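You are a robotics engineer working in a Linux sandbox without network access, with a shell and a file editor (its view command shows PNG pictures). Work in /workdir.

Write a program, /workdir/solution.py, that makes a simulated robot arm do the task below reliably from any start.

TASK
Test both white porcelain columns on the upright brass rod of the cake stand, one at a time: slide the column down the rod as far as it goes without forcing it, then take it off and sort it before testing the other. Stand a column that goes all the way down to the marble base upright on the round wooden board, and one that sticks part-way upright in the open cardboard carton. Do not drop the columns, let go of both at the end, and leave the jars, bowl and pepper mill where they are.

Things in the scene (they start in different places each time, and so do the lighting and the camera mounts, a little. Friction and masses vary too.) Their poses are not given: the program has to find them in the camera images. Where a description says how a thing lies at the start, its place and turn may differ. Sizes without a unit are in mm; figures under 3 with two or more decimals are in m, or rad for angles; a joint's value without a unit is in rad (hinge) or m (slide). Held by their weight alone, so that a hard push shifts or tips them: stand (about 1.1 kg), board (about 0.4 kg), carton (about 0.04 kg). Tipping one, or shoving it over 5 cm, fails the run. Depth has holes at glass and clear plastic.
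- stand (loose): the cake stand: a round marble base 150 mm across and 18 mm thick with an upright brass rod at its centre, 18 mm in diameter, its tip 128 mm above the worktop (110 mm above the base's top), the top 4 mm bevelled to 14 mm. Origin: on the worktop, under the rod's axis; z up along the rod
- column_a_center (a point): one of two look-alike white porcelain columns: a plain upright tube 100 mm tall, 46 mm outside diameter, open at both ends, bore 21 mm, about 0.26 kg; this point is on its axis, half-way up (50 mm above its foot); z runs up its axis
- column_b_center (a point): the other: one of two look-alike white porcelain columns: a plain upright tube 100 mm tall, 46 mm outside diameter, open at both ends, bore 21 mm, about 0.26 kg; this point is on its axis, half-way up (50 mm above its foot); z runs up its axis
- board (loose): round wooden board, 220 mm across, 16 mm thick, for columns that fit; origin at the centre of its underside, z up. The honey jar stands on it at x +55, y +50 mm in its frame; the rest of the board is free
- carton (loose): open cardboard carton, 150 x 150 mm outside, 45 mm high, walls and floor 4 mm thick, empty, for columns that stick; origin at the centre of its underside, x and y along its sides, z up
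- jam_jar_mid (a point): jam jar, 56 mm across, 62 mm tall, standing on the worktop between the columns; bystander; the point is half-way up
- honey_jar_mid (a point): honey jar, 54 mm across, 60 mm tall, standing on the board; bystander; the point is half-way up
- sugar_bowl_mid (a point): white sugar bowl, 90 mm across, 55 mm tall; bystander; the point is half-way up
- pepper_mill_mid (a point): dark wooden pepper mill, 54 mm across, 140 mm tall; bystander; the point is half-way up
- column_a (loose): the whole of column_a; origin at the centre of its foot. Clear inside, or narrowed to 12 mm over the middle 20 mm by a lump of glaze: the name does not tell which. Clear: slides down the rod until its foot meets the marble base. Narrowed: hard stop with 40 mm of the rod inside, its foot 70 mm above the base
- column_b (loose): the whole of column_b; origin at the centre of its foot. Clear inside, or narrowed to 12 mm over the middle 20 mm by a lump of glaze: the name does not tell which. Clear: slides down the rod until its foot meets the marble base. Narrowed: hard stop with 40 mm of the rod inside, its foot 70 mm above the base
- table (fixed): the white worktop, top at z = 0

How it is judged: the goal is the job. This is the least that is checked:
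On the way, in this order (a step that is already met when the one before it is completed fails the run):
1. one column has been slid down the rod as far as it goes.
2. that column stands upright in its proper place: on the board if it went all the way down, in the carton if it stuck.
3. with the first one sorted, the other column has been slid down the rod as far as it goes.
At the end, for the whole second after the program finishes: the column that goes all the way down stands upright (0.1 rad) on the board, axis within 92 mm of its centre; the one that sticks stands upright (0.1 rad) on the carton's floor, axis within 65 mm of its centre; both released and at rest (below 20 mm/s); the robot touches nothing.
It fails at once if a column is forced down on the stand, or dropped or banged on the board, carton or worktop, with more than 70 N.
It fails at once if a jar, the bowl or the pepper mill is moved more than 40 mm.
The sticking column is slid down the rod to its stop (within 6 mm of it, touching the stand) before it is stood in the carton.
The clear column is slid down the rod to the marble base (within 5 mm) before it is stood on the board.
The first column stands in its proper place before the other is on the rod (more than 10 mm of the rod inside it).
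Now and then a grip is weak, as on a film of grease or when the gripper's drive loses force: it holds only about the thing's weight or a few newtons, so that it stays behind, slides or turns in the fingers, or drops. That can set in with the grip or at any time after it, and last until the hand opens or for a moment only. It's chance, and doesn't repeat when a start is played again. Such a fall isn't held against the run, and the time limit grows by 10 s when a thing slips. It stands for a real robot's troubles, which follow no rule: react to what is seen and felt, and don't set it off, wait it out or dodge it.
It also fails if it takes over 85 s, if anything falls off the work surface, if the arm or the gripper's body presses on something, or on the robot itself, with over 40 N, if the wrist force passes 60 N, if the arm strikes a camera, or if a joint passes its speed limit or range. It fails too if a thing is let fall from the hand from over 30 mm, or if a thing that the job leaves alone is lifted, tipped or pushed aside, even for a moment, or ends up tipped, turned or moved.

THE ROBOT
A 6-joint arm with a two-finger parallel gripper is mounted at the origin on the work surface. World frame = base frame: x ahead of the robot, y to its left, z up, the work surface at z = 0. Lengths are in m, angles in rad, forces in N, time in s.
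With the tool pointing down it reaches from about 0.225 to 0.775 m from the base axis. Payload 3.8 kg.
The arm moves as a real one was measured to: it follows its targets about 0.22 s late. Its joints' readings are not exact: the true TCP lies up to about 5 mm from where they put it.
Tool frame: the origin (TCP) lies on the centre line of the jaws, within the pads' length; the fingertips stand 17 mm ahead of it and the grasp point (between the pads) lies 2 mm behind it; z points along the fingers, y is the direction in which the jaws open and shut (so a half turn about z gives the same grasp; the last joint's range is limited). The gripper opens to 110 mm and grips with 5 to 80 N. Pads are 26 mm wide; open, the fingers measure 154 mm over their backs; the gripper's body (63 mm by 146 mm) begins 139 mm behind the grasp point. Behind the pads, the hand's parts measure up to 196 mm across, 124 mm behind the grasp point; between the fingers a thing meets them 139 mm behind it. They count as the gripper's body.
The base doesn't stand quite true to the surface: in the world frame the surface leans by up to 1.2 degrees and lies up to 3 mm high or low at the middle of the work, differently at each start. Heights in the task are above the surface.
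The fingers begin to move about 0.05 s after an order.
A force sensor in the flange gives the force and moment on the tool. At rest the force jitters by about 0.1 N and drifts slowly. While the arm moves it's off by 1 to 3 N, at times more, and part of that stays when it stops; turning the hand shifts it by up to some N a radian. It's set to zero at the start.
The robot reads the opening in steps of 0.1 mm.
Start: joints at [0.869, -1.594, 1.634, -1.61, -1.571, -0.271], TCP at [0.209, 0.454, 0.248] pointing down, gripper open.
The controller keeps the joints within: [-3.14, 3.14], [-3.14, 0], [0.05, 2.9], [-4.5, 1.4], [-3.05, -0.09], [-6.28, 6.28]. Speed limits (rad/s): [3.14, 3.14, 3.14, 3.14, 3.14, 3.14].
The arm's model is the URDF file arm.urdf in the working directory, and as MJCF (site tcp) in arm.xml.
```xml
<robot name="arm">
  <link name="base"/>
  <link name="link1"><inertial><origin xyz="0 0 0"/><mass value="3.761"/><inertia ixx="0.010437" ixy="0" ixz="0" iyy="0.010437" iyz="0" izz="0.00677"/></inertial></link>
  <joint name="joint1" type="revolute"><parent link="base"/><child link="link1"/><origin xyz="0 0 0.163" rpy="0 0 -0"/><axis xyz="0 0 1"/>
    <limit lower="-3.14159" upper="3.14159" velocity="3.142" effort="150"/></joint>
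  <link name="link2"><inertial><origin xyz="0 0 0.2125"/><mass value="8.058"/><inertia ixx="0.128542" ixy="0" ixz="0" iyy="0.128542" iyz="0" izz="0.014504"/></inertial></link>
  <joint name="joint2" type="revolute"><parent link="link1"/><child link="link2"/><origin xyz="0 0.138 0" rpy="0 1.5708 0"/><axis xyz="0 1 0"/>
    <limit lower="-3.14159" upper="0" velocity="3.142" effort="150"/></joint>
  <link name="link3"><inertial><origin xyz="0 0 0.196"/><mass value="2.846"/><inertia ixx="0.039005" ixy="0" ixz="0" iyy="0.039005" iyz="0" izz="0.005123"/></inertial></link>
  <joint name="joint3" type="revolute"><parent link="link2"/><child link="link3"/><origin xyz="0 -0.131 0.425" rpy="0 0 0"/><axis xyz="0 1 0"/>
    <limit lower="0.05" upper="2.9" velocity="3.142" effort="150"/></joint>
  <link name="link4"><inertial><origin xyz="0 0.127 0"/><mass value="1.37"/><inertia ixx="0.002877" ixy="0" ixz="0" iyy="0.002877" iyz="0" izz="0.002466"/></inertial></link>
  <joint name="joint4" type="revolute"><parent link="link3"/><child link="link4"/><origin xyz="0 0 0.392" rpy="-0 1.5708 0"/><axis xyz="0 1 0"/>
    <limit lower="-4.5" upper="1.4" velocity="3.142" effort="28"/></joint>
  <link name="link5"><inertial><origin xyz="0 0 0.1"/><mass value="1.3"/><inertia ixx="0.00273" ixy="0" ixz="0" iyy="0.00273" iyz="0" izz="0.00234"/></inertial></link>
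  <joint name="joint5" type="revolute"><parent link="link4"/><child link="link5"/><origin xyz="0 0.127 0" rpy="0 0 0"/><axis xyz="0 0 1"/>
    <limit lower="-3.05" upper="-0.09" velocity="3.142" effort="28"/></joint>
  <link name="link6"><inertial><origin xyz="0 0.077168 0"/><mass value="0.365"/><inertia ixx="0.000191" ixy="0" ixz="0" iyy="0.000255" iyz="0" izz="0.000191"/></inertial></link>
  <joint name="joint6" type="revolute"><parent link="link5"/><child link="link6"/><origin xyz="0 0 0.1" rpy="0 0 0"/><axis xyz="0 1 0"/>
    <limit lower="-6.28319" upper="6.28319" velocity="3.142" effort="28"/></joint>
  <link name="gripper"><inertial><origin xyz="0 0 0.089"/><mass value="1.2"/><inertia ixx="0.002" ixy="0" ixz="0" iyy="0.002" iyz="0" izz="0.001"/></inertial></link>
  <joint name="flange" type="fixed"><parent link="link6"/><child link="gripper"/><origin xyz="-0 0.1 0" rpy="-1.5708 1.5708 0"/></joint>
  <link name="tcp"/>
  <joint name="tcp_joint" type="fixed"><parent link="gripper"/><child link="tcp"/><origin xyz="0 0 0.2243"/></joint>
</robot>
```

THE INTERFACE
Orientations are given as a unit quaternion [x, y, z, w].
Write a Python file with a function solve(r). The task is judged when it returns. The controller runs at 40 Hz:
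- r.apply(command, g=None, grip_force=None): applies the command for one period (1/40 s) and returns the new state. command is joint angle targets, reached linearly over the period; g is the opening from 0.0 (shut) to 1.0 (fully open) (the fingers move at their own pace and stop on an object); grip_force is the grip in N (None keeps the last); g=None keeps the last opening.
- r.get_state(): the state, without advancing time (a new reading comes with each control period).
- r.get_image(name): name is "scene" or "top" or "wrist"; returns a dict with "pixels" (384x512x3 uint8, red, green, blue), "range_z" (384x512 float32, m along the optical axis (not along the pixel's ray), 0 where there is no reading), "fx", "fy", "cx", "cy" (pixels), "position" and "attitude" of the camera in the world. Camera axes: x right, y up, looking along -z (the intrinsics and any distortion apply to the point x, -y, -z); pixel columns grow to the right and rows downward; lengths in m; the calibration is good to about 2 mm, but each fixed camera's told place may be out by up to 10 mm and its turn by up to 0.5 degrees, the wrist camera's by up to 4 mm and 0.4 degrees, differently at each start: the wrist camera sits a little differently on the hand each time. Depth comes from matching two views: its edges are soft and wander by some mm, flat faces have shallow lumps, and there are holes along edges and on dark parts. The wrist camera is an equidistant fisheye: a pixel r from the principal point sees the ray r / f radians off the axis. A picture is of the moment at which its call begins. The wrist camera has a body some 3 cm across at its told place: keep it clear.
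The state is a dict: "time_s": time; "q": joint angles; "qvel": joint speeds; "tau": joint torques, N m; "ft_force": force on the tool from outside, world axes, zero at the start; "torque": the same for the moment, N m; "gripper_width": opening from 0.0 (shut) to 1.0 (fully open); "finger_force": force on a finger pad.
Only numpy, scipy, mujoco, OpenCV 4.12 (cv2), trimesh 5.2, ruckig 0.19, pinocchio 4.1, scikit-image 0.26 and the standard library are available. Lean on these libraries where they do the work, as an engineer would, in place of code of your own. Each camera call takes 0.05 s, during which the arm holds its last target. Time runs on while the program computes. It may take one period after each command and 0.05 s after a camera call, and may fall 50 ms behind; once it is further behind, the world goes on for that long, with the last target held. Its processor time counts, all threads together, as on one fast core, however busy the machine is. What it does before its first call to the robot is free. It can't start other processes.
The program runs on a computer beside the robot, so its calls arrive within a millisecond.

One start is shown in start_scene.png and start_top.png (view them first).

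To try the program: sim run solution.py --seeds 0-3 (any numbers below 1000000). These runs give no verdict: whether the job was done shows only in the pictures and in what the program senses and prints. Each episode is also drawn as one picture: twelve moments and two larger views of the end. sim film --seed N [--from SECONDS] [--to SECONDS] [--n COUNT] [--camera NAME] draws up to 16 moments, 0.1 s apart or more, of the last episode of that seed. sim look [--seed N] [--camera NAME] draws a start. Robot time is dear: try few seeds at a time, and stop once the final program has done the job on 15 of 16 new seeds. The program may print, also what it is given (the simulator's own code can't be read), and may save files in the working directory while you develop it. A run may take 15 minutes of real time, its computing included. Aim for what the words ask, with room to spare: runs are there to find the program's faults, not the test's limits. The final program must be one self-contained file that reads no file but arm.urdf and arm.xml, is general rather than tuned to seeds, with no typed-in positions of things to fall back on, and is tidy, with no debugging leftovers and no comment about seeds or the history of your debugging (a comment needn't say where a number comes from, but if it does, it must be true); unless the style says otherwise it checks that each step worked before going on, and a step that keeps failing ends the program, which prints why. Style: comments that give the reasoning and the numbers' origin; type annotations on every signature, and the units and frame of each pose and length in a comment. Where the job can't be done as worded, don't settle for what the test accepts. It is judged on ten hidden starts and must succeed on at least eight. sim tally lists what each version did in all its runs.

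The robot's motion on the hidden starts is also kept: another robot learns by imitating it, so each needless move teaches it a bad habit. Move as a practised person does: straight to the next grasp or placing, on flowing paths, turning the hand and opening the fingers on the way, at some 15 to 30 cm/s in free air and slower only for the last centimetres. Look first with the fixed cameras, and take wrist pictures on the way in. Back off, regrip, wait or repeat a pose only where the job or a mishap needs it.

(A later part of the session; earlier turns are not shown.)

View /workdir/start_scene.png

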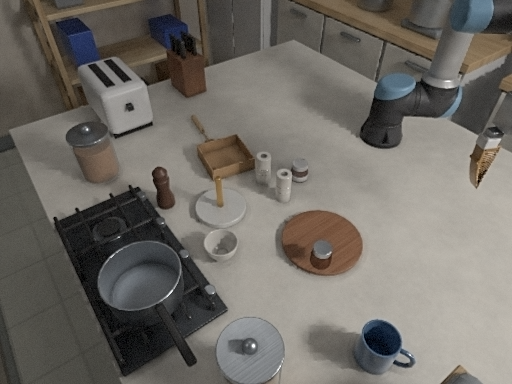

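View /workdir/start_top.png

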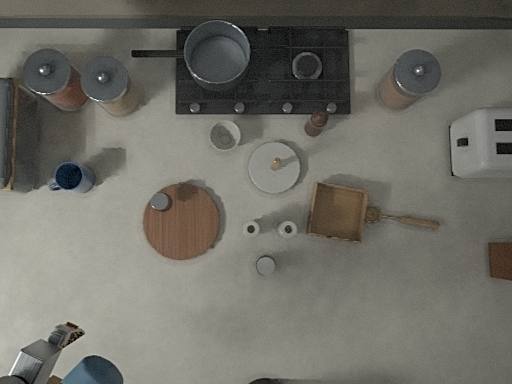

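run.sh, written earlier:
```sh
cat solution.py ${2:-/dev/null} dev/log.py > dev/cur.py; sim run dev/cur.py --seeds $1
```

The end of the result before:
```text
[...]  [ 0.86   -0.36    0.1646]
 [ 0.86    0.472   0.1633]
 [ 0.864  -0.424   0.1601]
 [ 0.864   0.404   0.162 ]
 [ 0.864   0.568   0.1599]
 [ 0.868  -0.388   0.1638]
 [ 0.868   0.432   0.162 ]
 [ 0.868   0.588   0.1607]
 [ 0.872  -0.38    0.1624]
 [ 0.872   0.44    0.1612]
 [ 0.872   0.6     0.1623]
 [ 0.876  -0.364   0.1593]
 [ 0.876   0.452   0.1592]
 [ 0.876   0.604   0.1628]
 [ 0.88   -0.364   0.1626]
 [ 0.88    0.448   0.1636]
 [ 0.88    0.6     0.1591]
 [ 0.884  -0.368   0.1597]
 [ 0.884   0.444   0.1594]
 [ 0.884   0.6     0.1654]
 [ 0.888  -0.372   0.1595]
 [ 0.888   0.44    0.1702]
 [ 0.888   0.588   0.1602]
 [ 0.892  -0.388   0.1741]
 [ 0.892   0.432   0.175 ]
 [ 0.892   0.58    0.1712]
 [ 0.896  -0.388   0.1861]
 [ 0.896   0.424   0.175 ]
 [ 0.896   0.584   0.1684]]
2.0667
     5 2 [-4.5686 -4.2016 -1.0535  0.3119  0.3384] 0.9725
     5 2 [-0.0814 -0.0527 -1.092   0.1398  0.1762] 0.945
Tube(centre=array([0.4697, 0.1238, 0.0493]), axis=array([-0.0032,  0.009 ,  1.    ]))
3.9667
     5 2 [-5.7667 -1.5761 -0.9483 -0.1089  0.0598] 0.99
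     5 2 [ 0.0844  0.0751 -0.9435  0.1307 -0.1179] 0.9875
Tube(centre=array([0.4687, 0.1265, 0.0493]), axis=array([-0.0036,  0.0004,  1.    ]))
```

```bash
cd /workdir; cat > dev/ed.py <<'E'
s=open('solution.py').read()
def rep(a,b):
    global s
    assert s.count(a)==1,a
    s=s.replace(a,b);open('solution.py','w').write(s)
E
PYTHONPATH=dev python3 - <<'E'
from ed import rep
rep("""        world, white = point_cloud(image, pixel_rays(image, fisheye=False))
""","""        # The arm's outline smears into points in mid-air. Only there does depth jump by 0.2 m.
        depth, window = image["range_z"], np.ones((7, 7), np.uint8)
        jump = cv2.dilate(depth, window) - cv2.erode(np.where(depth > 0, depth, 9), window)
        image = {**image, "range_z": depth * (jump < 0.2)}
        world, white = point_cloud(image, pixel_rays(image, fisheye=False))
""")
rep('''    """Refine a guessed column on points (m, same frame) with depth `noise` (m); None if absent.
''','''    """Refine a guessed column on points (m) with depth `noise` (m); None if it is not there.
''')
rep("""    for margin, scale in ((0.015, 3 * noise), (0.004, noise)):
        radius, along = tube_coordinates(points, tube)
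        inside = radius < COLUMN_RADIUS + margin
        if inside.sum() < 80:
            return None
        near = thin(points[inside], 400)
        # The side says nothing of the place along the axis, so start from the top end as seen.
        centre = tube.centre + tube.axis * (np.percentile(along[inside], 97) - COLUMN_LENGTH / 2)
""","""    for margin, scale in ((0.018, 3 * noise), (0.004, noise)):
        radius, along = tube_coordinates(points, tube)
        inside = radius < COLUMN_RADIUS + margin
        if inside.sum() < 80:
            return None
        near = thin(points[inside], 400)
        # The side says nothing of the place along the axis, so start from the top end as seen.
        top = np.percentile(along[inside], 97)
        centre = tube.centre + tube.axis * (top - COLUMN_LENGTH / 2)
        if scale > noise:  # a rough guess would let the fit take the bore for the outside
            offset = points[inside & (along > top - 0.006)].mean(axis=0) - centre
            centre[:2] += (offset - tube.axis * (offset @ tube.axis))[:2]
""")
rep("""        spot = self.free_spot(foot, self.holding(foot, 0.0, yaw)[3:])
        if self.verdict and (spot is None or span(self.layout.places[self.verdict], foot)
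                             < span(spot, foot) + 0.05):
            spot = self.layout.places[self.verdict]
        if spot is None:
            raise GiveUp("there is no free place to put the column down")
""","""        # Free worktop, the place it was taken from or the place it is meant for, but not the rod.
        spots = [self.free_spot(foot, self.holding(foot, 0.0, yaw)[3:]),
                 self.layout.places.get(self.verdict)]
        if self.layout.columns[self.index].lean < UPRIGHT:
            spots.append(self.layout.columns[self.index].foot)
        spots = [spot for spot in spots if spot is not None and span(spot, rod) > COLUMN_RADIUS]
        if not spots:
            raise GiveUp("there is no free place to put the column down")
        spot = min(spots, key=lambda spot: span(spot, foot))
""")
E
sed -i "/print('tall'/d" dev/d.py; python3 dev/d.py | head -40; sh dev/run.sh 0-1
```

```text
[0.0019 0.0024 0.    ] 0.01044102495297844
[]
1.8583
     4 2 [ 0.0954 -1.4724 -1.1327  0.0731 -0.0208] 1.0
     4 2 [ 0.2357 -0.0019 -1.1987 -0.2975  0.1048] 0.975
Tube(centre=array([0.4809, 0.1856, 0.0498]), axis=array([-0.0017, -0.0045,  1.    ]))
2.3083
     4 2 [-1.9004 -0.0368 -1.1302 -0.3299 -0.4751] 0.9825
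     5 2 [-0.0117 -0.4127 -1.2088  0.7815  0.1332] 0.9575
Tube(centre=array([0.4796, 0.1857, 0.0496]), axis=array([0.0069, 0.009 , 0.9999]))
2.8083
     5 2 [-1.701   0.3351 -1.2008 -0.6282  0.1468] 0.9825
     5 2 [-0.0371 -0.1707 -1.0633  0.734   0.1189] 0.985
Tube(centre=array([0.48  , 0.1859, 0.0497]), axis=array([-0.0007,  0.0021,  1.    ]))
4.2083
     6 2 [-2.2243  1.1335 -0.9455 -0.1469  0.0801] 0.9875
     5 2 [-0.0546 -0.0798 -0.9713  0.291   0.1298] 0.9875
Tube(centre=array([0.482 , 0.189 , 0.0498]), axis=array([0.001 , 0.0029, 1.    ]))
4.4333
     6 2 [-2.0402  1.2529 -0.961   0.1117  0.3351] 0.9875
     5 2 [-0.0623  0.0053 -0.9355  0.042   0.1633] 0.985
Tube(centre=array([0.4825, 0.1892, 0.0498]), axis=array([-0.0034,  0.0031,  1.    ]))
5.0083
     6 2 [-1.9636  1.2006 -0.9959 -0.2397  0.1603] 0.9825
     5 2 [ 0.0676 -0.0855 -0.8372  0.1355 -0.0197] 0.9875
Tube(centre=array([0.4844, 0.1925, 0.0499]), axis=array([-0.0036, -0.0021,  1.    ]))
5.8083
     4 2 [-0.0398 -3.2146 -1.0059  0.3473  0.208 ] 0.9775
     4 2 [-0.0554  0.3065 -0.8895 -0.3557  0.2668] 0.995
Tube(centre=array([0.4857, 0.1744, 0.0498]), axis=array([ 0.0011, -0.0002,  1.    ]))
6.3583
     4 2 [ 0.1771 -1.4866 -1.0865 -0.0267  0.3485] 0.9725
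     5 2 [-0.0211  0.2673 -0.942  -0.1214  0.1935] 0.975
Tube(centre=array([0.4879, 0.1778, 0.0498]), axis=array([-0.0031, -0.003 ,  1.    ]))
[ 0.0023 -0.0014  0.    ] 0.006899665080761369
[]
2.0667
     6 2 [ 0.063  -2.8147 -1.1899  0.27    0.2703] 0.975
     5 2 [-0.0168 -0.0633 -1.092   0.1812  0.1079] 0.945
Tube(centre=array([0.4697, 0.1238, 0.0493]), axis=array([-0.0032,  0.009 ,  1.    ]))
seed 0: ran (26.11 s, 0.21 s of it while the program computed)
  peaks (forces smoothed over 0.04 s; joint_speed as a share of its limit): {'wrist_N': 26.72, 'joint_speed': 0.39}
  printed:
    Column 1 stopped with its foot 68.4 mm above the marble.
    Column 1, 7.2 s: the hand met something in its way.
    Column 1 stands in its place: the carton.
    Column 2 stopped with its foot -0.8 mm above the marble.
    Column 2 stands in its place: the board.
    LOG /workdir/data/log_475239.pkl t=24.8
seed 1: ran (25.0 s, 0.2 s of it while the program computed)
  peaks (forces smoothed over 0.04 s; joint_speed as a share of its limit): {'wrist_N': 18.1, 'joint_speed': 0.52}
  printed:
    Column 1 stopped with its foot -0.2 mm above the marble.
    Column 1 stands in its place: the board.
    Column 2 stopped with its foot 69.4 mm above the marble.
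    Column 2 stands in its place: the carton.
    LOG /workdir/data/log_472670.pkl t=23.7
seed 0 drawn, picture: /workdir/pics/film_13_0.png
seed 1 drawn, picture: /workdir/pics/film_13_1.png
2 run
```

```bash
cd /workdir; python3 dev/t.py 472670; cp dev/t.png dev/t1.png; python3 dev/t.py 475239 6.5 7.9
```

View /workdir/dev/t1.png

View /workdir/pics/film_13_1.png

```text
gaps [(1.82, 0.075), (3.38, 0.075), (3.98, 0.075), (4.75, 0.075), (8.43, 0.075), (9.43, 0.075), (10.3, 0.075), (12.5, 0.075), (13.85, 0.075), (15.43, 0.075), (16.02, 0.075), (16.73, 0.075), (18.95, 0.075), (19.5, 0.075), (20.93, 0.075), (23.12, 0.075)]
gaps [(2.01, 0.075), (3.51, 0.075), (4.08, 0.075), (4.76, 0.075), (7.08, 0.075), (7.21, 0.075), (7.43, 0.075), (7.73, 0.075), (8.26, 0.075), (9.18, 0.075), (11.43, 0.075), (12.98, 0.075), (14.48, 0.075), (15.06, 0.075), (15.93, 0.075), (19.53, 0.075), (20.48, 0.075), (22.01, 0.075), (24.23, 0.075)]
6.508 [589.1  17.6 156.1] [589.   17.5 163.8] [ 4.6 -4.9 -2.3] 43.6 40.0
6.533 [589.   17.6 155.4] [589.   17.6 162.8] [ 5.1 -5.1 -2.4] 43.6 40.0
6.558 [589.   17.6 154.8] [589.   17.6 161.8] [ 4.7 -5.1 -2.7] 43.6 40.0
6.583 [589.   17.6 154.2] [588.9  17.6 160.8] [ 5.2 -4.4 -2.4] 43.6 40.0
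6.608 [589.   17.6 153.7] [588.9  17.6 159.9] [ 5.2 -4.5 -2.6] 43.6 40.0
6.633 [589.   17.7 153.1] [589.   17.6 159.1] [ 5.2 -4.3 -2.2] 43.6 40.0
6.658 [589.   17.7 152.6] [589.   17.6 158.2] [ 5.8 -4.1 -2.3] 43.6 40.0
6.683 [589.   17.7 152. ] [588.9  17.6 157.4] [ 5.7 -4.2 -2.5] 43.6 40.0
6.708 [589.   17.7 151.5] [588.9  17.6 156.7] [ 5.8 -4.  -2.5] 43.6 40.0
6.733 [589.   17.7 150.9] [588.9  17.6 155.9] [ 5.6 -4.5 -2.5] 43.6 40.0
6.758 [589.   17.7 150.4] [588.9  17.6 155.2] [ 4.9 -4.3 -2.4] 43.6 40.0
6.783 [589.   17.7 149.8] [588.9  17.7 154.6] [ 4.7 -4.6 -2.4] 43.6 40.0
6.808 [589.   17.7 149.3] [588.9  17.7 153.9] [ 5.  -4.7 -2.6] 43.6 40.0
6.833 [589.   17.7 148.7] [588.9  17.7 153.3] [ 5.1 -4.5 -2.6] 43.6 40.0
6.858 [589.   17.7 148.1] [588.9  17.7 152.7] [ 5.1 -4.3 -2.4] 43.6 40.0
6.883 [589.   17.7 147.4] [588.9  17.7 152.1] [ 5.4 -4.1 -2.2] 43.6 40.0
6.908 [589.   17.7 146.6] [588.9  17.7 151.6] [ 4.9 -4.1 -1.8] 43.6 40.0
6.933 [589.   17.7 145.6] [588.9  17.7 150.9] [ 5.3 -4.2 -1.8] 43.6 40.0
6.958 [589.   17.8 144.5] [588.9  17.7 150.3] [ 4.9 -4.7 -2. ] 43.6 40.0
6.983 [589.   17.8 143.2] [588.9  17.7 149.7] [ 5.  -4.4 -2.1] 43.6 40.0
7.008 [589.   17.8 141.7] [588.9  17.7 149.1] [ 5.1 -4.9 -2.2] 43.6 40.0
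7.033 [589.   17.8 140. ] [589.   17.7 148.5] [ 1.  -4.5 14.8] 43.6 40.0
7.058 [589.   17.7 148.5] [589.3  17.7 148.3] [-0.1 -3.9 22. ] 43.6 40.0
7.083 [589.   17.7 148.5] [589.5  17.6 148. ] [-0.5 -3.7 28.2] 43.6 40.0
7.158 [589.   17.7 148.6] [589.7  17.6 148. ] [ 0.  -3.6 22. ] 43.6 40.0
7.183 [589.7  17.6 148. ] [589.6  17.6 148.2] [ 1.2 -3.9 17.9] 42.9 80.2
7.208 [589.7  17.6 148. ] [589.6  17.6 148.3] [ 2.4 -4.1 14.6] 42.9 80.2
7.283 [589.7  17.6 148. ] [589.7  17.5 148.5] [ 3.6 -4.4 10.3] 43.6 40.1
7.308 [589.7  17.6 148. ] [589.7  17.5 148.5] [ 3.5 -4.7  9.5] 43.6 40.1
7.333 [589.7  17.6 148. ] [589.7  17.5 148.5] [ 5.9 -4.3  1. ] 46.7 0.2
7.358 [589.7  17.6 148. ] [589.6  17.6 148.2] [ 5.5 -4.4 -0.4] 52.7 0.0
7.383 [589.7  17.6 148. ] [589.5  17.6 148. ] [ 5.6 -4.6 -0.2] 60.4 0.0
7.408 [589.7  17.6 148. ] [589.5  17.6 148. ] [ 5.3 -4.6 -0.2] 66.0 0.0
7.433 [589.7  17.6 148. ] [589.5  17.6 147.9] [ 5.6 -4.6 -0.2] 69.3 0.0
7.508 [589.7  17.6 148. ] [589.6  17.6 147.9] [ 5.6 -4.3 -0.3] 73.0 0.0
7.533 [589.7  17.6 148. ] [589.6  17.6 148. ] [ 5.8 -4.4 -0.1] 73.4 0.0
7.558 [589.7  17.7 148.1] [589.6  17.6 148. ] [ 5.8 -4.5 -0.1] 73.7 0.0
7.583 [589.8  17.7 148.1] [589.7  17.6 148. ] [ 5.9 -4.5 -0.1] 70.8 0.0
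7.608 [589.8  17.8 148.1] [589.7  17.6 148. ] [ 5.8 -4.4 -0.2] 64.9 0.0
7.633 [589.9  17.8 148.2] [589.7  17.6 148. ] [ 5.8 -4.5 -0.1] 57.0 0.0
7.658 [589.9  17.9 148.2] [589.7  17.6 148. ] [ 5.9 -4.3 -0.2] 48.2 0.0
7.683 [590.   18.  148.3] [589.7  17.7 148. ] [ 5.7 -4.6  0. ] 43.6 40.2
7.708 [590.   18.1 148.3] [589.7  17.7 148.1] [ 5.6 -4.4 -0.4] 43.6 40.2
7.733 [590.1  18.1 148.4] [589.7  17.7 148.1] [ 5.7 -4.4 -0.5] 43.6 40.2
7.808 [590.1  18.2 148.4] [589.8  17.8 148.1] [ 5.9 -4.5 -1.5] 43.6 40.2
7.833 [590.1  18.2 148.6] [589.8  17.9 148.1] [ 5.7 -4.5 -1.3] 43.6 40.2
7.858 [590.1  18.2 149.1] [589.9  17.9 148.1] [ 5.9 -4.6 -1.5] 43.6 40.2
7.883 [590.1  18.2 149.9] [589.9  17.9 148.2] [ 5.9 -4.7 -1.6] 43.6 40.2
```

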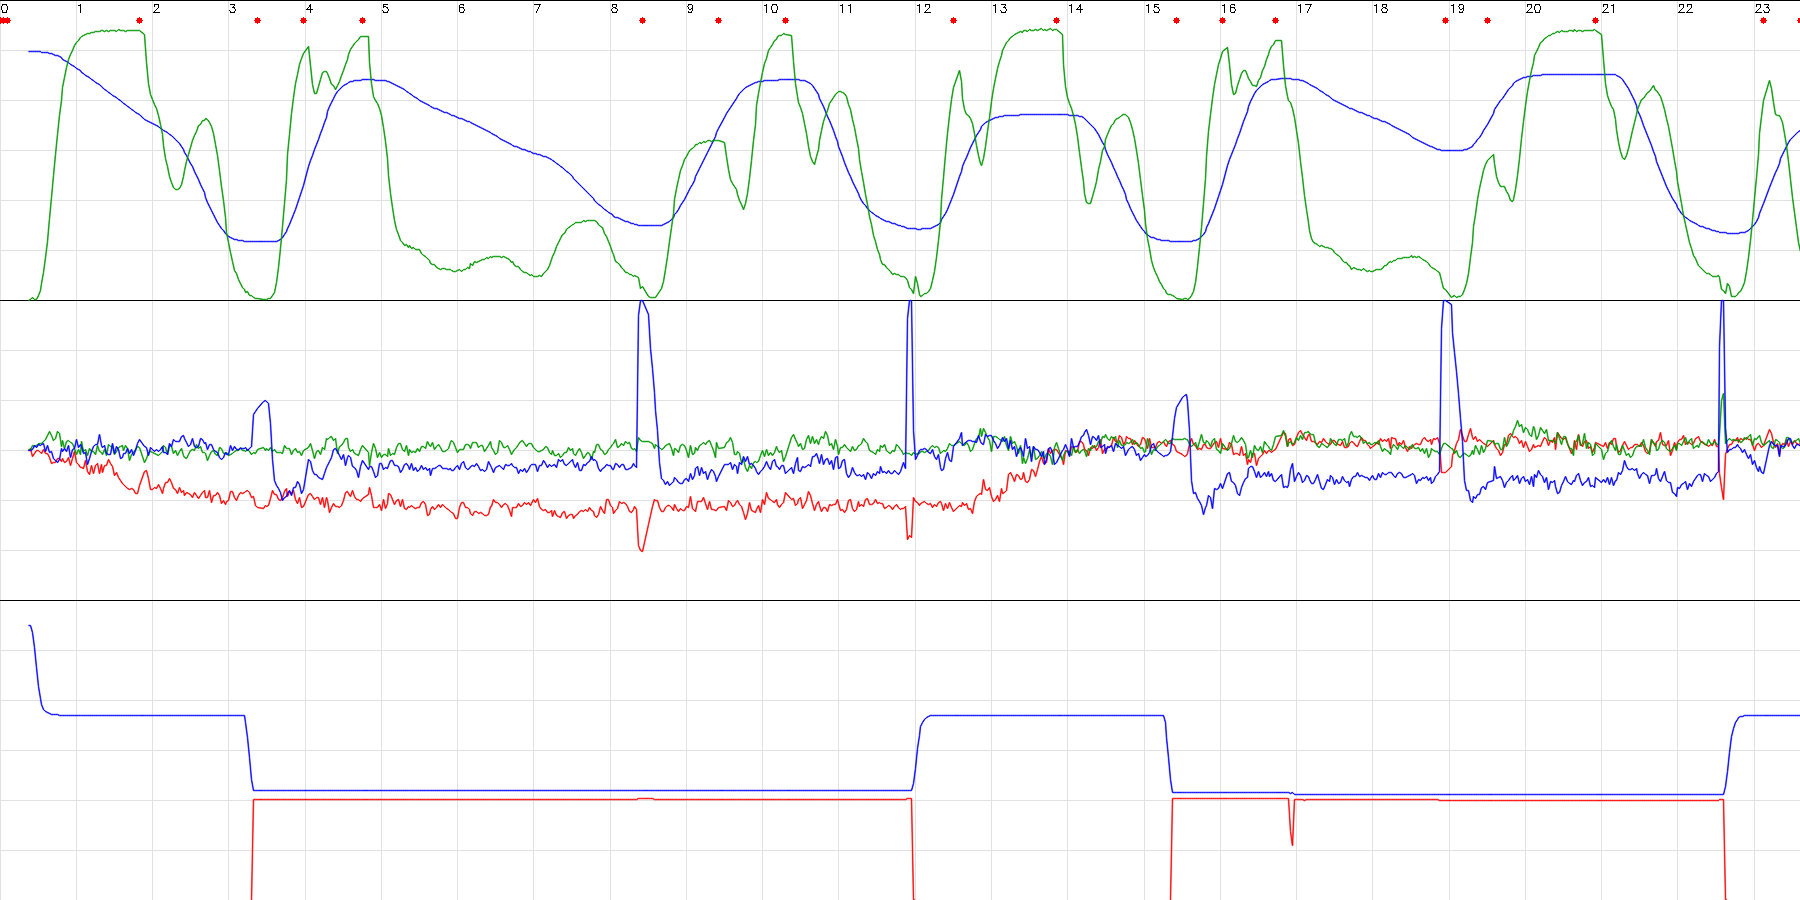

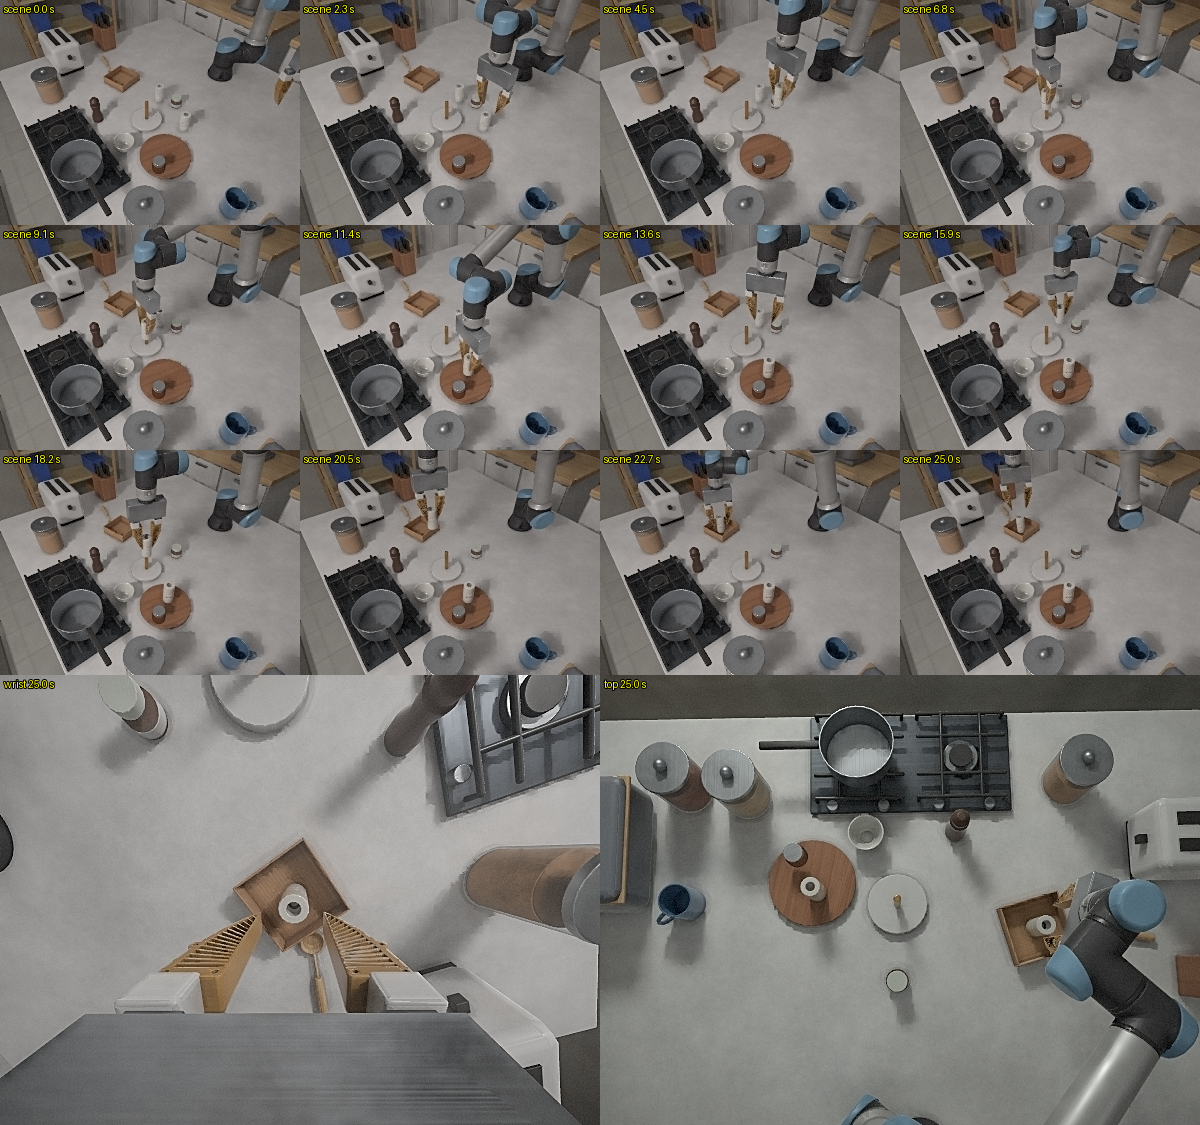

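```bash
cd /workdir; PYTHONPATH=dev python3 - <<'E'
from ed import rep
rep("""FAST, ON_ROD, CREEP = 0.27, 0.08, 0.022  # m/s; a stop at CREEP overshoots 1 mm, at about 8 N/mm
""","""FAST, ON_ROD, ENTRY = 0.27, 0.07, 0.025  # m/s: in free air, along the rod, and over its tip
CREEP = 0.011  # m/s; hard stops were measured to peak at about 1 N per mm/s
""")
rep("CREEP_GAP = 0.010  # m: the lagging arm needs 0.4 s of creep to lose its speed before a contact",
"CREEP_GAP = 0.006  # m: the hand is 0.4 s behind its orders, and heights are good to about 1 mm")
rep("""        over = self.holding(rod, ROD_TIP + CREEP_GAP, yaw)
        past_lump = STUCK_FOOT - STOP_TOLERANCE
        # It creeps wherever it may be stopped: from the tip to the lump, and onto the marble.
        arm.head_for((np.r_[over[:2], arm.lead[2], over[3:]], FAST), (over, ON_ROD * 0.7),
                     (self.holding(rod, ROD_TIP - 2 * ROD_BEVEL, yaw), CREEP * 1.3),
                     (self.holding(rod, STUCK_FOOT + CREEP_GAP * 0.7, yaw), CREEP * 2),
                     (self.holding(rod, past_lump, yaw), CREEP),
                     (self.holding(rod, BASE_TOP + CREEP_GAP * 0.8, yaw), ON_ROD),
                     (self.holding(rod, BASE_TOP - 2 * STOP_TOLERANCE, yaw), CREEP))
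""","""        # It slows down wherever it may be stopped: at the tip, at the lump and at the marble.
        stages = ((ROD_TIP + 2 * ROD_BEVEL, ON_ROD), (ROD_TIP - ROD_BEVEL, ENTRY),
                  (STUCK_FOOT + CREEP_GAP, ON_ROD * 0.7), (STUCK_FOOT - CREEP_GAP, CREEP),
                  (BASE_TOP + CREEP_GAP, ON_ROD), (BASE_TOP - 2 * STOP_TOLERANCE, CREEP))
        over = self.holding(rod, ROD_TIP, yaw)
        over[2] = arm.lead[2]
        arm.head_for((over, FAST), *((self.holding(rod, foot, yaw), v) for foot, v in stages))
""")
rep("""        arm.watch = self.watch_way
        stopped = arm.run_until(lambda: arm.push()[2] > TOUCH or not self.jaws_filled(), 0.5)
        arm.halt()
        arm.watch = None
""","""        arm.watch = None
        stopped = arm.run_until(lambda: arm.push()[2] > TOUCH or np.linalg.norm(arm.push()) > BUMP
                                or not self.jaws_filled(), 0.5)
        arm.halt()
""")
rep("3 * CREEP_GAP)\n","0.03)\n")
rep("(self.holding(spot, spot[2] + gap, yaw), FAST * 0.4)","(self.holding(spot, spot[2] + gap, yaw), ON_ROD)")
rep("stop + 2 * CREEP_GAP:","stop + 0.02:  # too far to let it fall")
rep("if span(spot, foot) > CREEP_GAP:","if span(spot, foot) > 0.01:")
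rep("tallest + CREEP_GAP)","tallest + HEADROOM / 2)")
rep("short of 20 mm","short of 15 mm");rep("np.maximum(0.02 - room","np.maximum(0.015 - room")
E
sh dev/run.sh 2-7
```

```text
seed 2: ran (28.67 s, 0.22 s of it while the program computed)
  peaks (forces smoothed over 0.04 s; joint_speed as a share of its limit): {'wrist_N': 8.66, 'joint_speed': 0.24}
  printed:
    Column 1 stopped with its foot 0.0 mm above the marble.
    Column 1 stands in its place: the board.
    Column 2 stopped with its foot 70.0 mm above the marble.
    Column 2 stands in its place: the carton.
    LOG /workdir/data/log_462964.pkl t=27.4
seed 3: ran (26.57 s, 0.22 s of it while the program computed)
  peaks (forces smoothed over 0.04 s; joint_speed as a share of its limit): {'wrist_N': 9.69, 'joint_speed': 0.23}
  printed:
    Column 1 stopped with its foot 69.5 mm above the marble.
    Column 1 stands in its place: the carton.
    Column 2 stopped with its foot -0.3 mm above the marble.
    Column 2 stands in its place: the board.
    LOG /workdir/data/log_455415.pkl t=25.3
seed 4: ran (28.2 s, 0.2 s of it while the program computed)
  peaks (forces smoothed over 0.04 s; joint_speed as a share of its limit): {'wrist_N': 7.74, 'joint_speed': 0.26}
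  printed:
    Column 1 stopped with its foot -0.2 mm above the marble.
    Column 1 stands in its place: the board.
    Column 2 stopped with its foot 69.5 mm above the marble.
    Column 2 stands in its place: the carton.
    LOG /workdir/data/log_468684.pkl t=26.9
seed 5: ran (28.63 s, 0.21 s of it while the program computed)
  peaks (forces smoothed over 0.04 s; joint_speed as a share of its limit): {'wrist_N': 10.65, 'joint_speed': 0.54}
  printed:
    Column 1 stopped with its foot 0.2 mm above the marble.
    Column 1 stands in its place: the board.
    Column 2 stopped with its foot 70.2 mm above the marble.
    Column 2 stands in its place: the carton.
    LOG /workdir/data/log_464846.pkl t=27.3
seed 6: ran (28.68 s, 0.18 s of it while the program computed)
  peaks (forces smoothed over 0.04 s; joint_speed as a share of its limit): {'wrist_N': 9.4, 'joint_speed': 0.27}
  printed:
    Column 1 stopped with its foot 0.1 mm above the marble.
    Column 1 stands in its place: the board.
    Column 2, 16.8 s: it is not where it was expected.
    Column 2 stopped with its foot 70.0 mm above the marble.
    Column 2 stands in its place: the carton.
    LOG /workdir/data/log_507218.pkl t=27.4
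seed 7: ran (26.66 s, 0.18 s of it while the program computed)
  peaks (forces smoothed over 0.04 s; joint_speed as a share of its limit): {'wrist_N': 9.43, 'joint_speed': 0.23}
  printed:
    Column 1 stopped with its foot 70.2 mm above the marble.
    Column 1 stands in its place: the carton.
    Column 2, 12.8 s: it is not where it was expected.
    Column 2 stopped with its foot 0.2 mm above the marble.
    Column 2 stands in its place: the board.
    LOG /workdir/data/log_436826.pkl t=25.4
seed 2 drawn, picture: /workdir/pics/film_19_2.png
seed 3 drawn, picture: /workdir/pics/film_19_3.png
seed 4 drawn, picture: /workdir/pics/film_19_4.png
seed 5 drawn, picture: /workdir/pics/film_19_5.png
seed 6 drawn, picture: /workdir/pics/film_19_6.png
seed 7 drawn, picture: /workdir/pics/film_19_7.png
6 run
```

```bash
cd /workdir; python3 dev/t.py 507218 >/dev/null; cp dev/w.png dev/w1.png; python3 dev/t.py 436826 > /dev/null; python3 -c "
import cv2,numpy as np
cv2.imwrite('dev/w.png',np.vstack([cv2.imread('dev/w1.png')[:807],cv2.imread('dev/w.png')[:807]]))"; sim tally
```

View /workdir/dev/w.png

```text
version 1, dev/cap.py: 8 runs, on seeds 0-7; peak wrist force 0 N, highest fall 0 mm, largest shift of a thing to be left alone 0 mm
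version 2, dev/e1.py: 1 runs, on seeds 1; peak wrist force 4 N, highest fall 0 mm, largest shift of a thing to be left alone 0 mm
version 3, dev/cur.py: 2 runs, on seeds 0-1; peak wrist force 22 N, highest fall 0 mm, largest shift of a thing to be left alone 0 mm
version 4, dev/cur.py: 2 runs, on seeds 0-1; peak wrist force 27 N, highest fall 0 mm, largest shift of a thing to be left alone 0 mm
version 5, dev/cur.py: 6 runs, on seeds 2-7; peak wrist force 11 N, highest fall 0 mm, largest shift of a thing to be left alone 0 mm
The program as it stands hasn't run.
```

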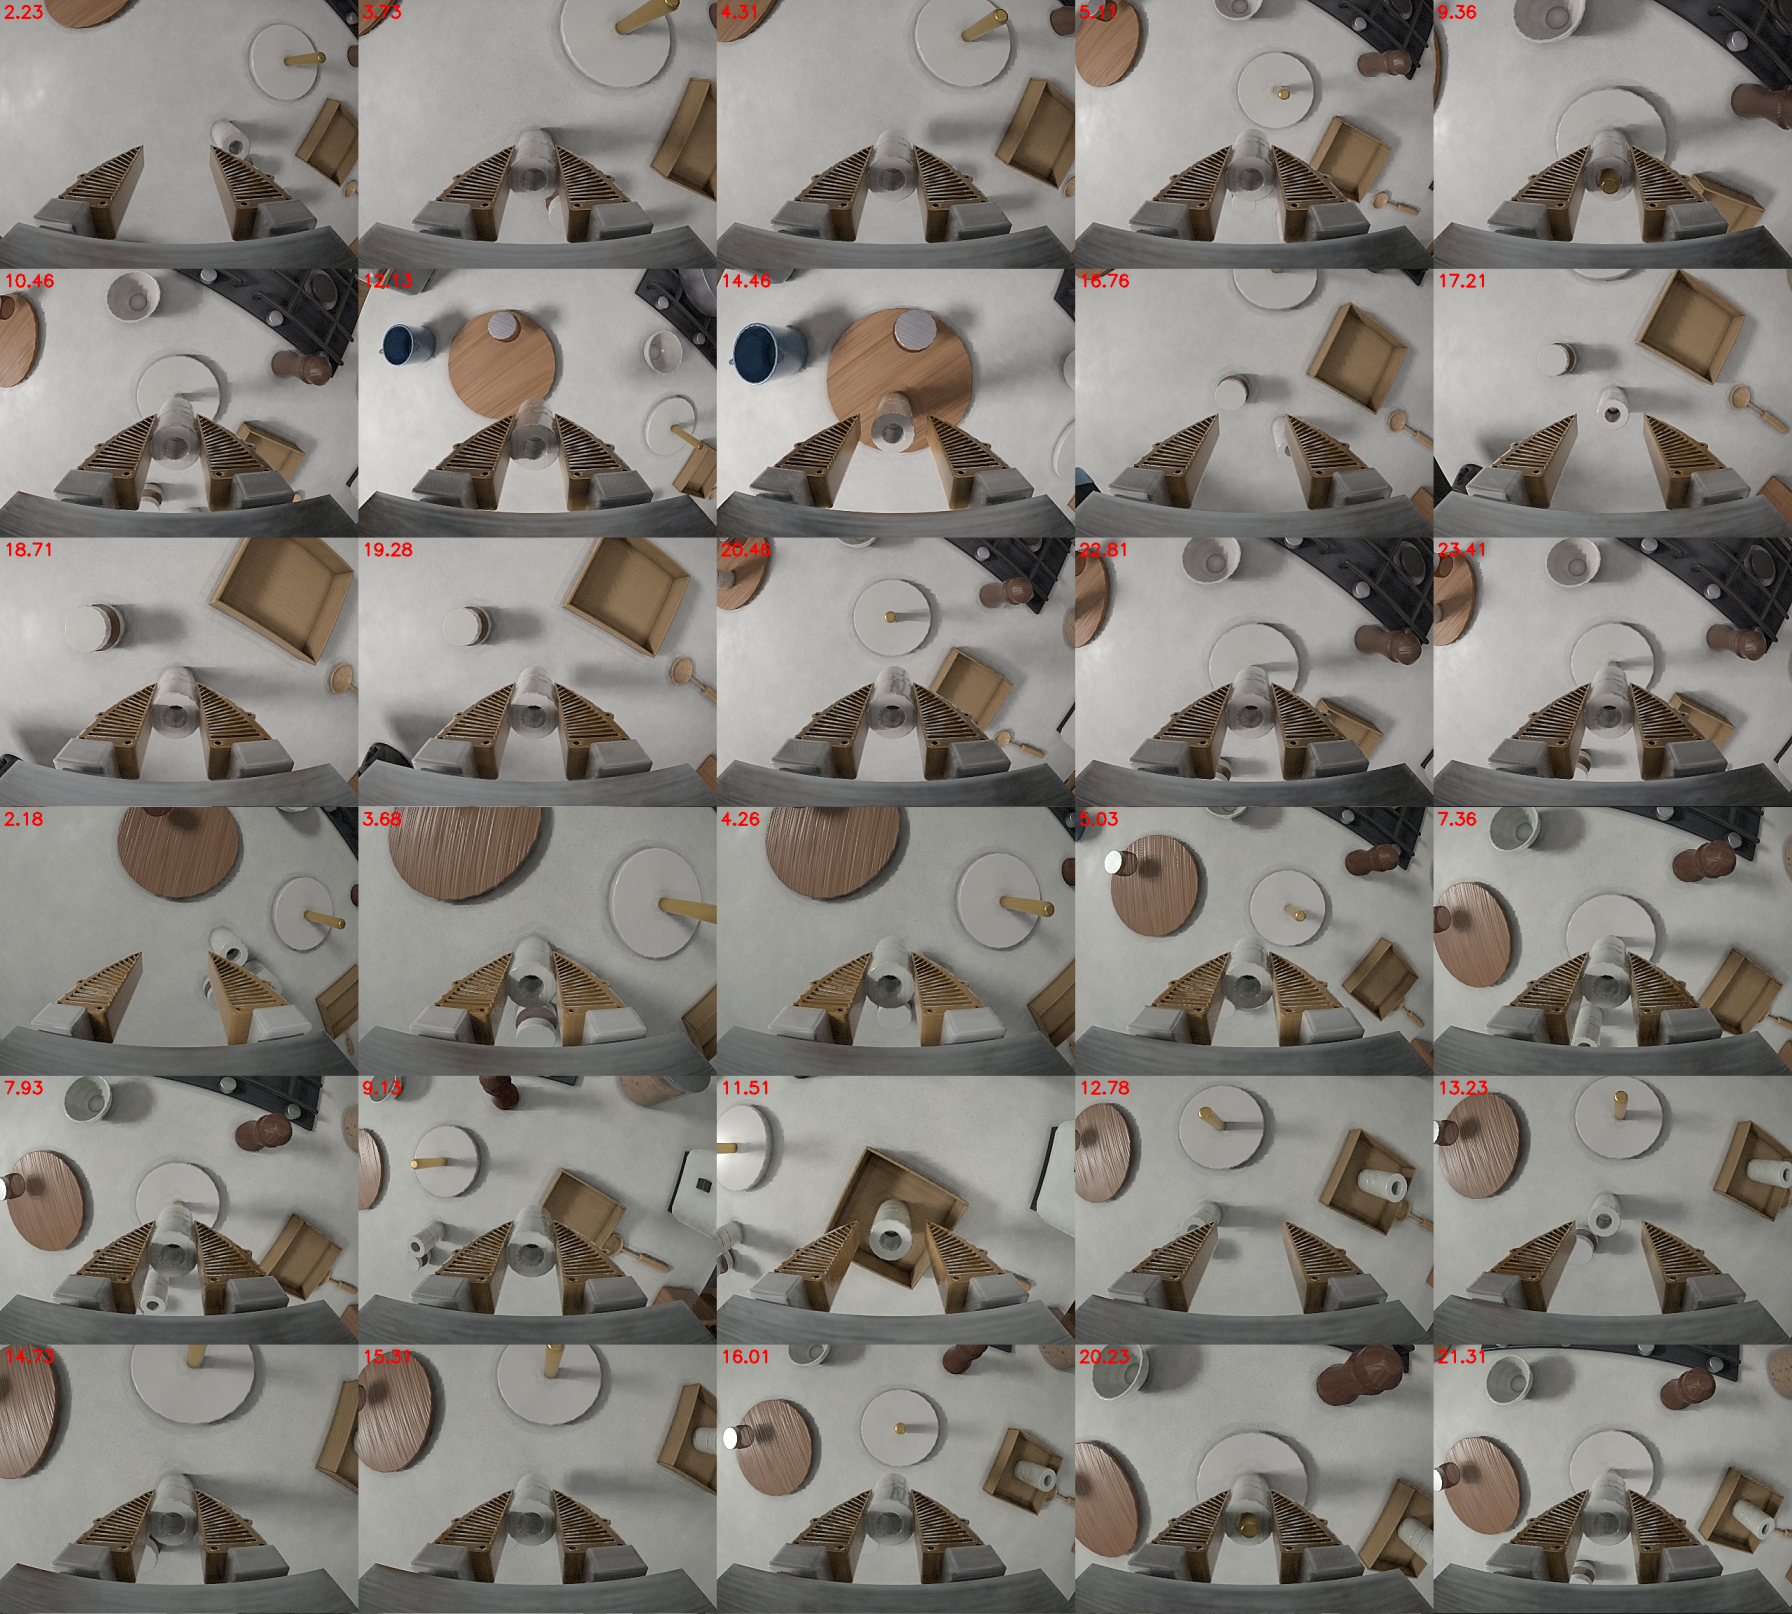

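```bash
cd /workdir; PYTHONPATH=dev python3 - <<'E'
from ed import rep
rep("""            self.reach_over(np.r_[foot + UP * (COLUMN_LENGTH + 0.065), yaw, 0.0])
            self.locate()
""","""            clear = foot + UP * (COLUMN_LENGTH + FINGERTIP + 0.015)
            self.reach_over(np.r_[clear + UP * 0.035, yaw, 0.0])
            arm.head_for((np.r_[clear, yaw, 0.0], FAST / 2))
            arm.run_until(lambda: span(arm.tool()[0], foot) < 0.035)  # earlier, a finger hides it
            self.locate()
""")
rep("""max(grasp[2], arm.lead[2] - 0.015), yaw, 0.0], FAST / 3),
                     (np.r_[grasp, yaw, 0.0], FAST * 0.7))""","""max(grasp[2], arm.lead[2] - 0.010), yaw, 0.0], FAST / 2),
                     (np.r_[grasp, yaw, 0.0], FAST * 0.6))""")
E
cat > dev/inj.py <<'E'

# mode: (grip number, seconds after the grip, duration or None=until open, fake pad force)
_PLAN=eval(open('/workdir/dev/plan.txt').read())
class _Inj:
    def __init__(s,r):s.r=r;s.n=0;s.t0=None;s.g=1;s.plan=None;s.fake=False
    def get_state(s):
        st=s.r.get_state();return {**st,'finger_force':40.} if s.fake else st
    def get_image(s,n):
        im=s.r.get_image(n)
        if s.plan is None:s.plan=_PLAN[int(im['position'][0]*1e6)];print('INJECT',s.plan)
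        return im
    def apply(s,c,g=None,f=None):
        t=s.r.get_state()['time_s']
        if g==0 and s.g>0:s.n+=1;s.t0=t
        s.g=g;n,a,d,fake=s.plan
        on=g==0 and s.n==n and a<=t-s.t0<a+(d or 99)
        s.fake=on and fake or (s.fake and g==0)
        s.r.apply(c,.435 if on else g,f);return s.get_state()
_s0=solve
def solve(r):_s0(_Inj(r))
E
echo "{475239:(1,.3,None,True),462964:(1,1.3,None,False),455415:(1,2.9,None,True),468684:(1,8.0,None,True)}" > dev/plan.txt
for s in 0-0 2-4; do sh dev/run.sh $s dev/inj.py; done
```

```text
seed 0: ran (32.22 s, 0.19 s of it while the program computed)
  peaks (forces smoothed over 0.04 s; joint_speed as a share of its limit): {'wrist_N': 8.8, 'joint_speed': 0.4}
  printed:
    INJECT (1, 0.3, None, True)
    Column 1, 4.1 s: it slid 50 mm in the fingers.
    Column 1 stopped with its foot 68.8 mm above the marble.
    Column 1 stands in its place: the carton.
    Column 2 stopped with its foot -0.7 mm above the marble.
    Column 2, 24.5 s: it slid 4 mm in the fingers.
    Column 2 stands in its place: the board.
    LOG /workdir/data/log_475239.pkl t=30.9
seed 0 drawn, picture: /workdir/pics/film_20_0.png
1 run
seed 2: ran (12.91 s, 0.21 s of it while the program computed)
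  peaks (forces smoothed over 0.04 s; joint_speed as a share of its limit): {'wrist_N': 6.28, 'joint_speed': 0.23}
  printed:
    INJECT (1, 1.3, None, False)
    Column 1, 4.8 s: the grip went weak.
    Column 1, 7.5 s: it is not where the fingers had it.
    Column 1, 8.8 s: it is not where the fingers had it.
    Column 1, 10.1 s: it is not where the fingers had it.
    Column 1, 11.5 s: it is not where the fingers had it.
    Stopped: column 1 is not sorted after 5 attempts.
    LOG /workdir/data/log_462964.pkl t=11.6
seed 3: ran (14.14 s, 0.19 s of it while the program computed)
  peaks (forces smoothed over 0.04 s; joint_speed as a share of its limit): {'wrist_N': 5.3, 'joint_speed': 0.21}
  printed:
    INJECT (1, 2.9, None, True)
    Column 1, 10.0 s: it is not where the fingers had it.
    Column 1, 10.9 s: it is not where the fingers had it.
    Column 1, 11.5 s: it is not where the fingers had it.
    Column 1, 12.1 s: it is not where the fingers had it.
    Column 1, 12.7 s: it is not where the fingers had it.
    Stopped: column 1 is not sorted after 5 attempts.
    LOG /workdir/data/log_455415.pkl t=12.8
seed 4: ran (15.63 s, 0.18 s of it while the program computed)
  peaks (forces smoothed over 0.04 s; joint_speed as a share of its limit): {'wrist_N': 12.99, 'joint_speed': 0.2}
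  printed:
    INJECT (1, 8.0, None, True)
    Column 1 stopped with its foot -0.2 mm above the marble.
    Column 1, 12.3 s: it is not where the fingers had it.
    Column 1, 13.9 s: it is not where the fingers had it.
    Column 1, 14.0 s: it is not where the fingers had it.
    Column 1, 14.1 s: it is not where the fingers had it.
    Column 1, 14.2 s: it is not where the fingers had it.
    Stopped: column 1 is not sorted after 5 attempts.
    LOG /workdir/data/log_468684.pkl t=14.3
seed 2 drawn, picture: /workdir/pics/film_23_2.png
seed 3 drawn, picture: /workdir/pics/film_23_3.png
seed 4 drawn, picture: /workdir/pics/film_23_4.png
3 run
```

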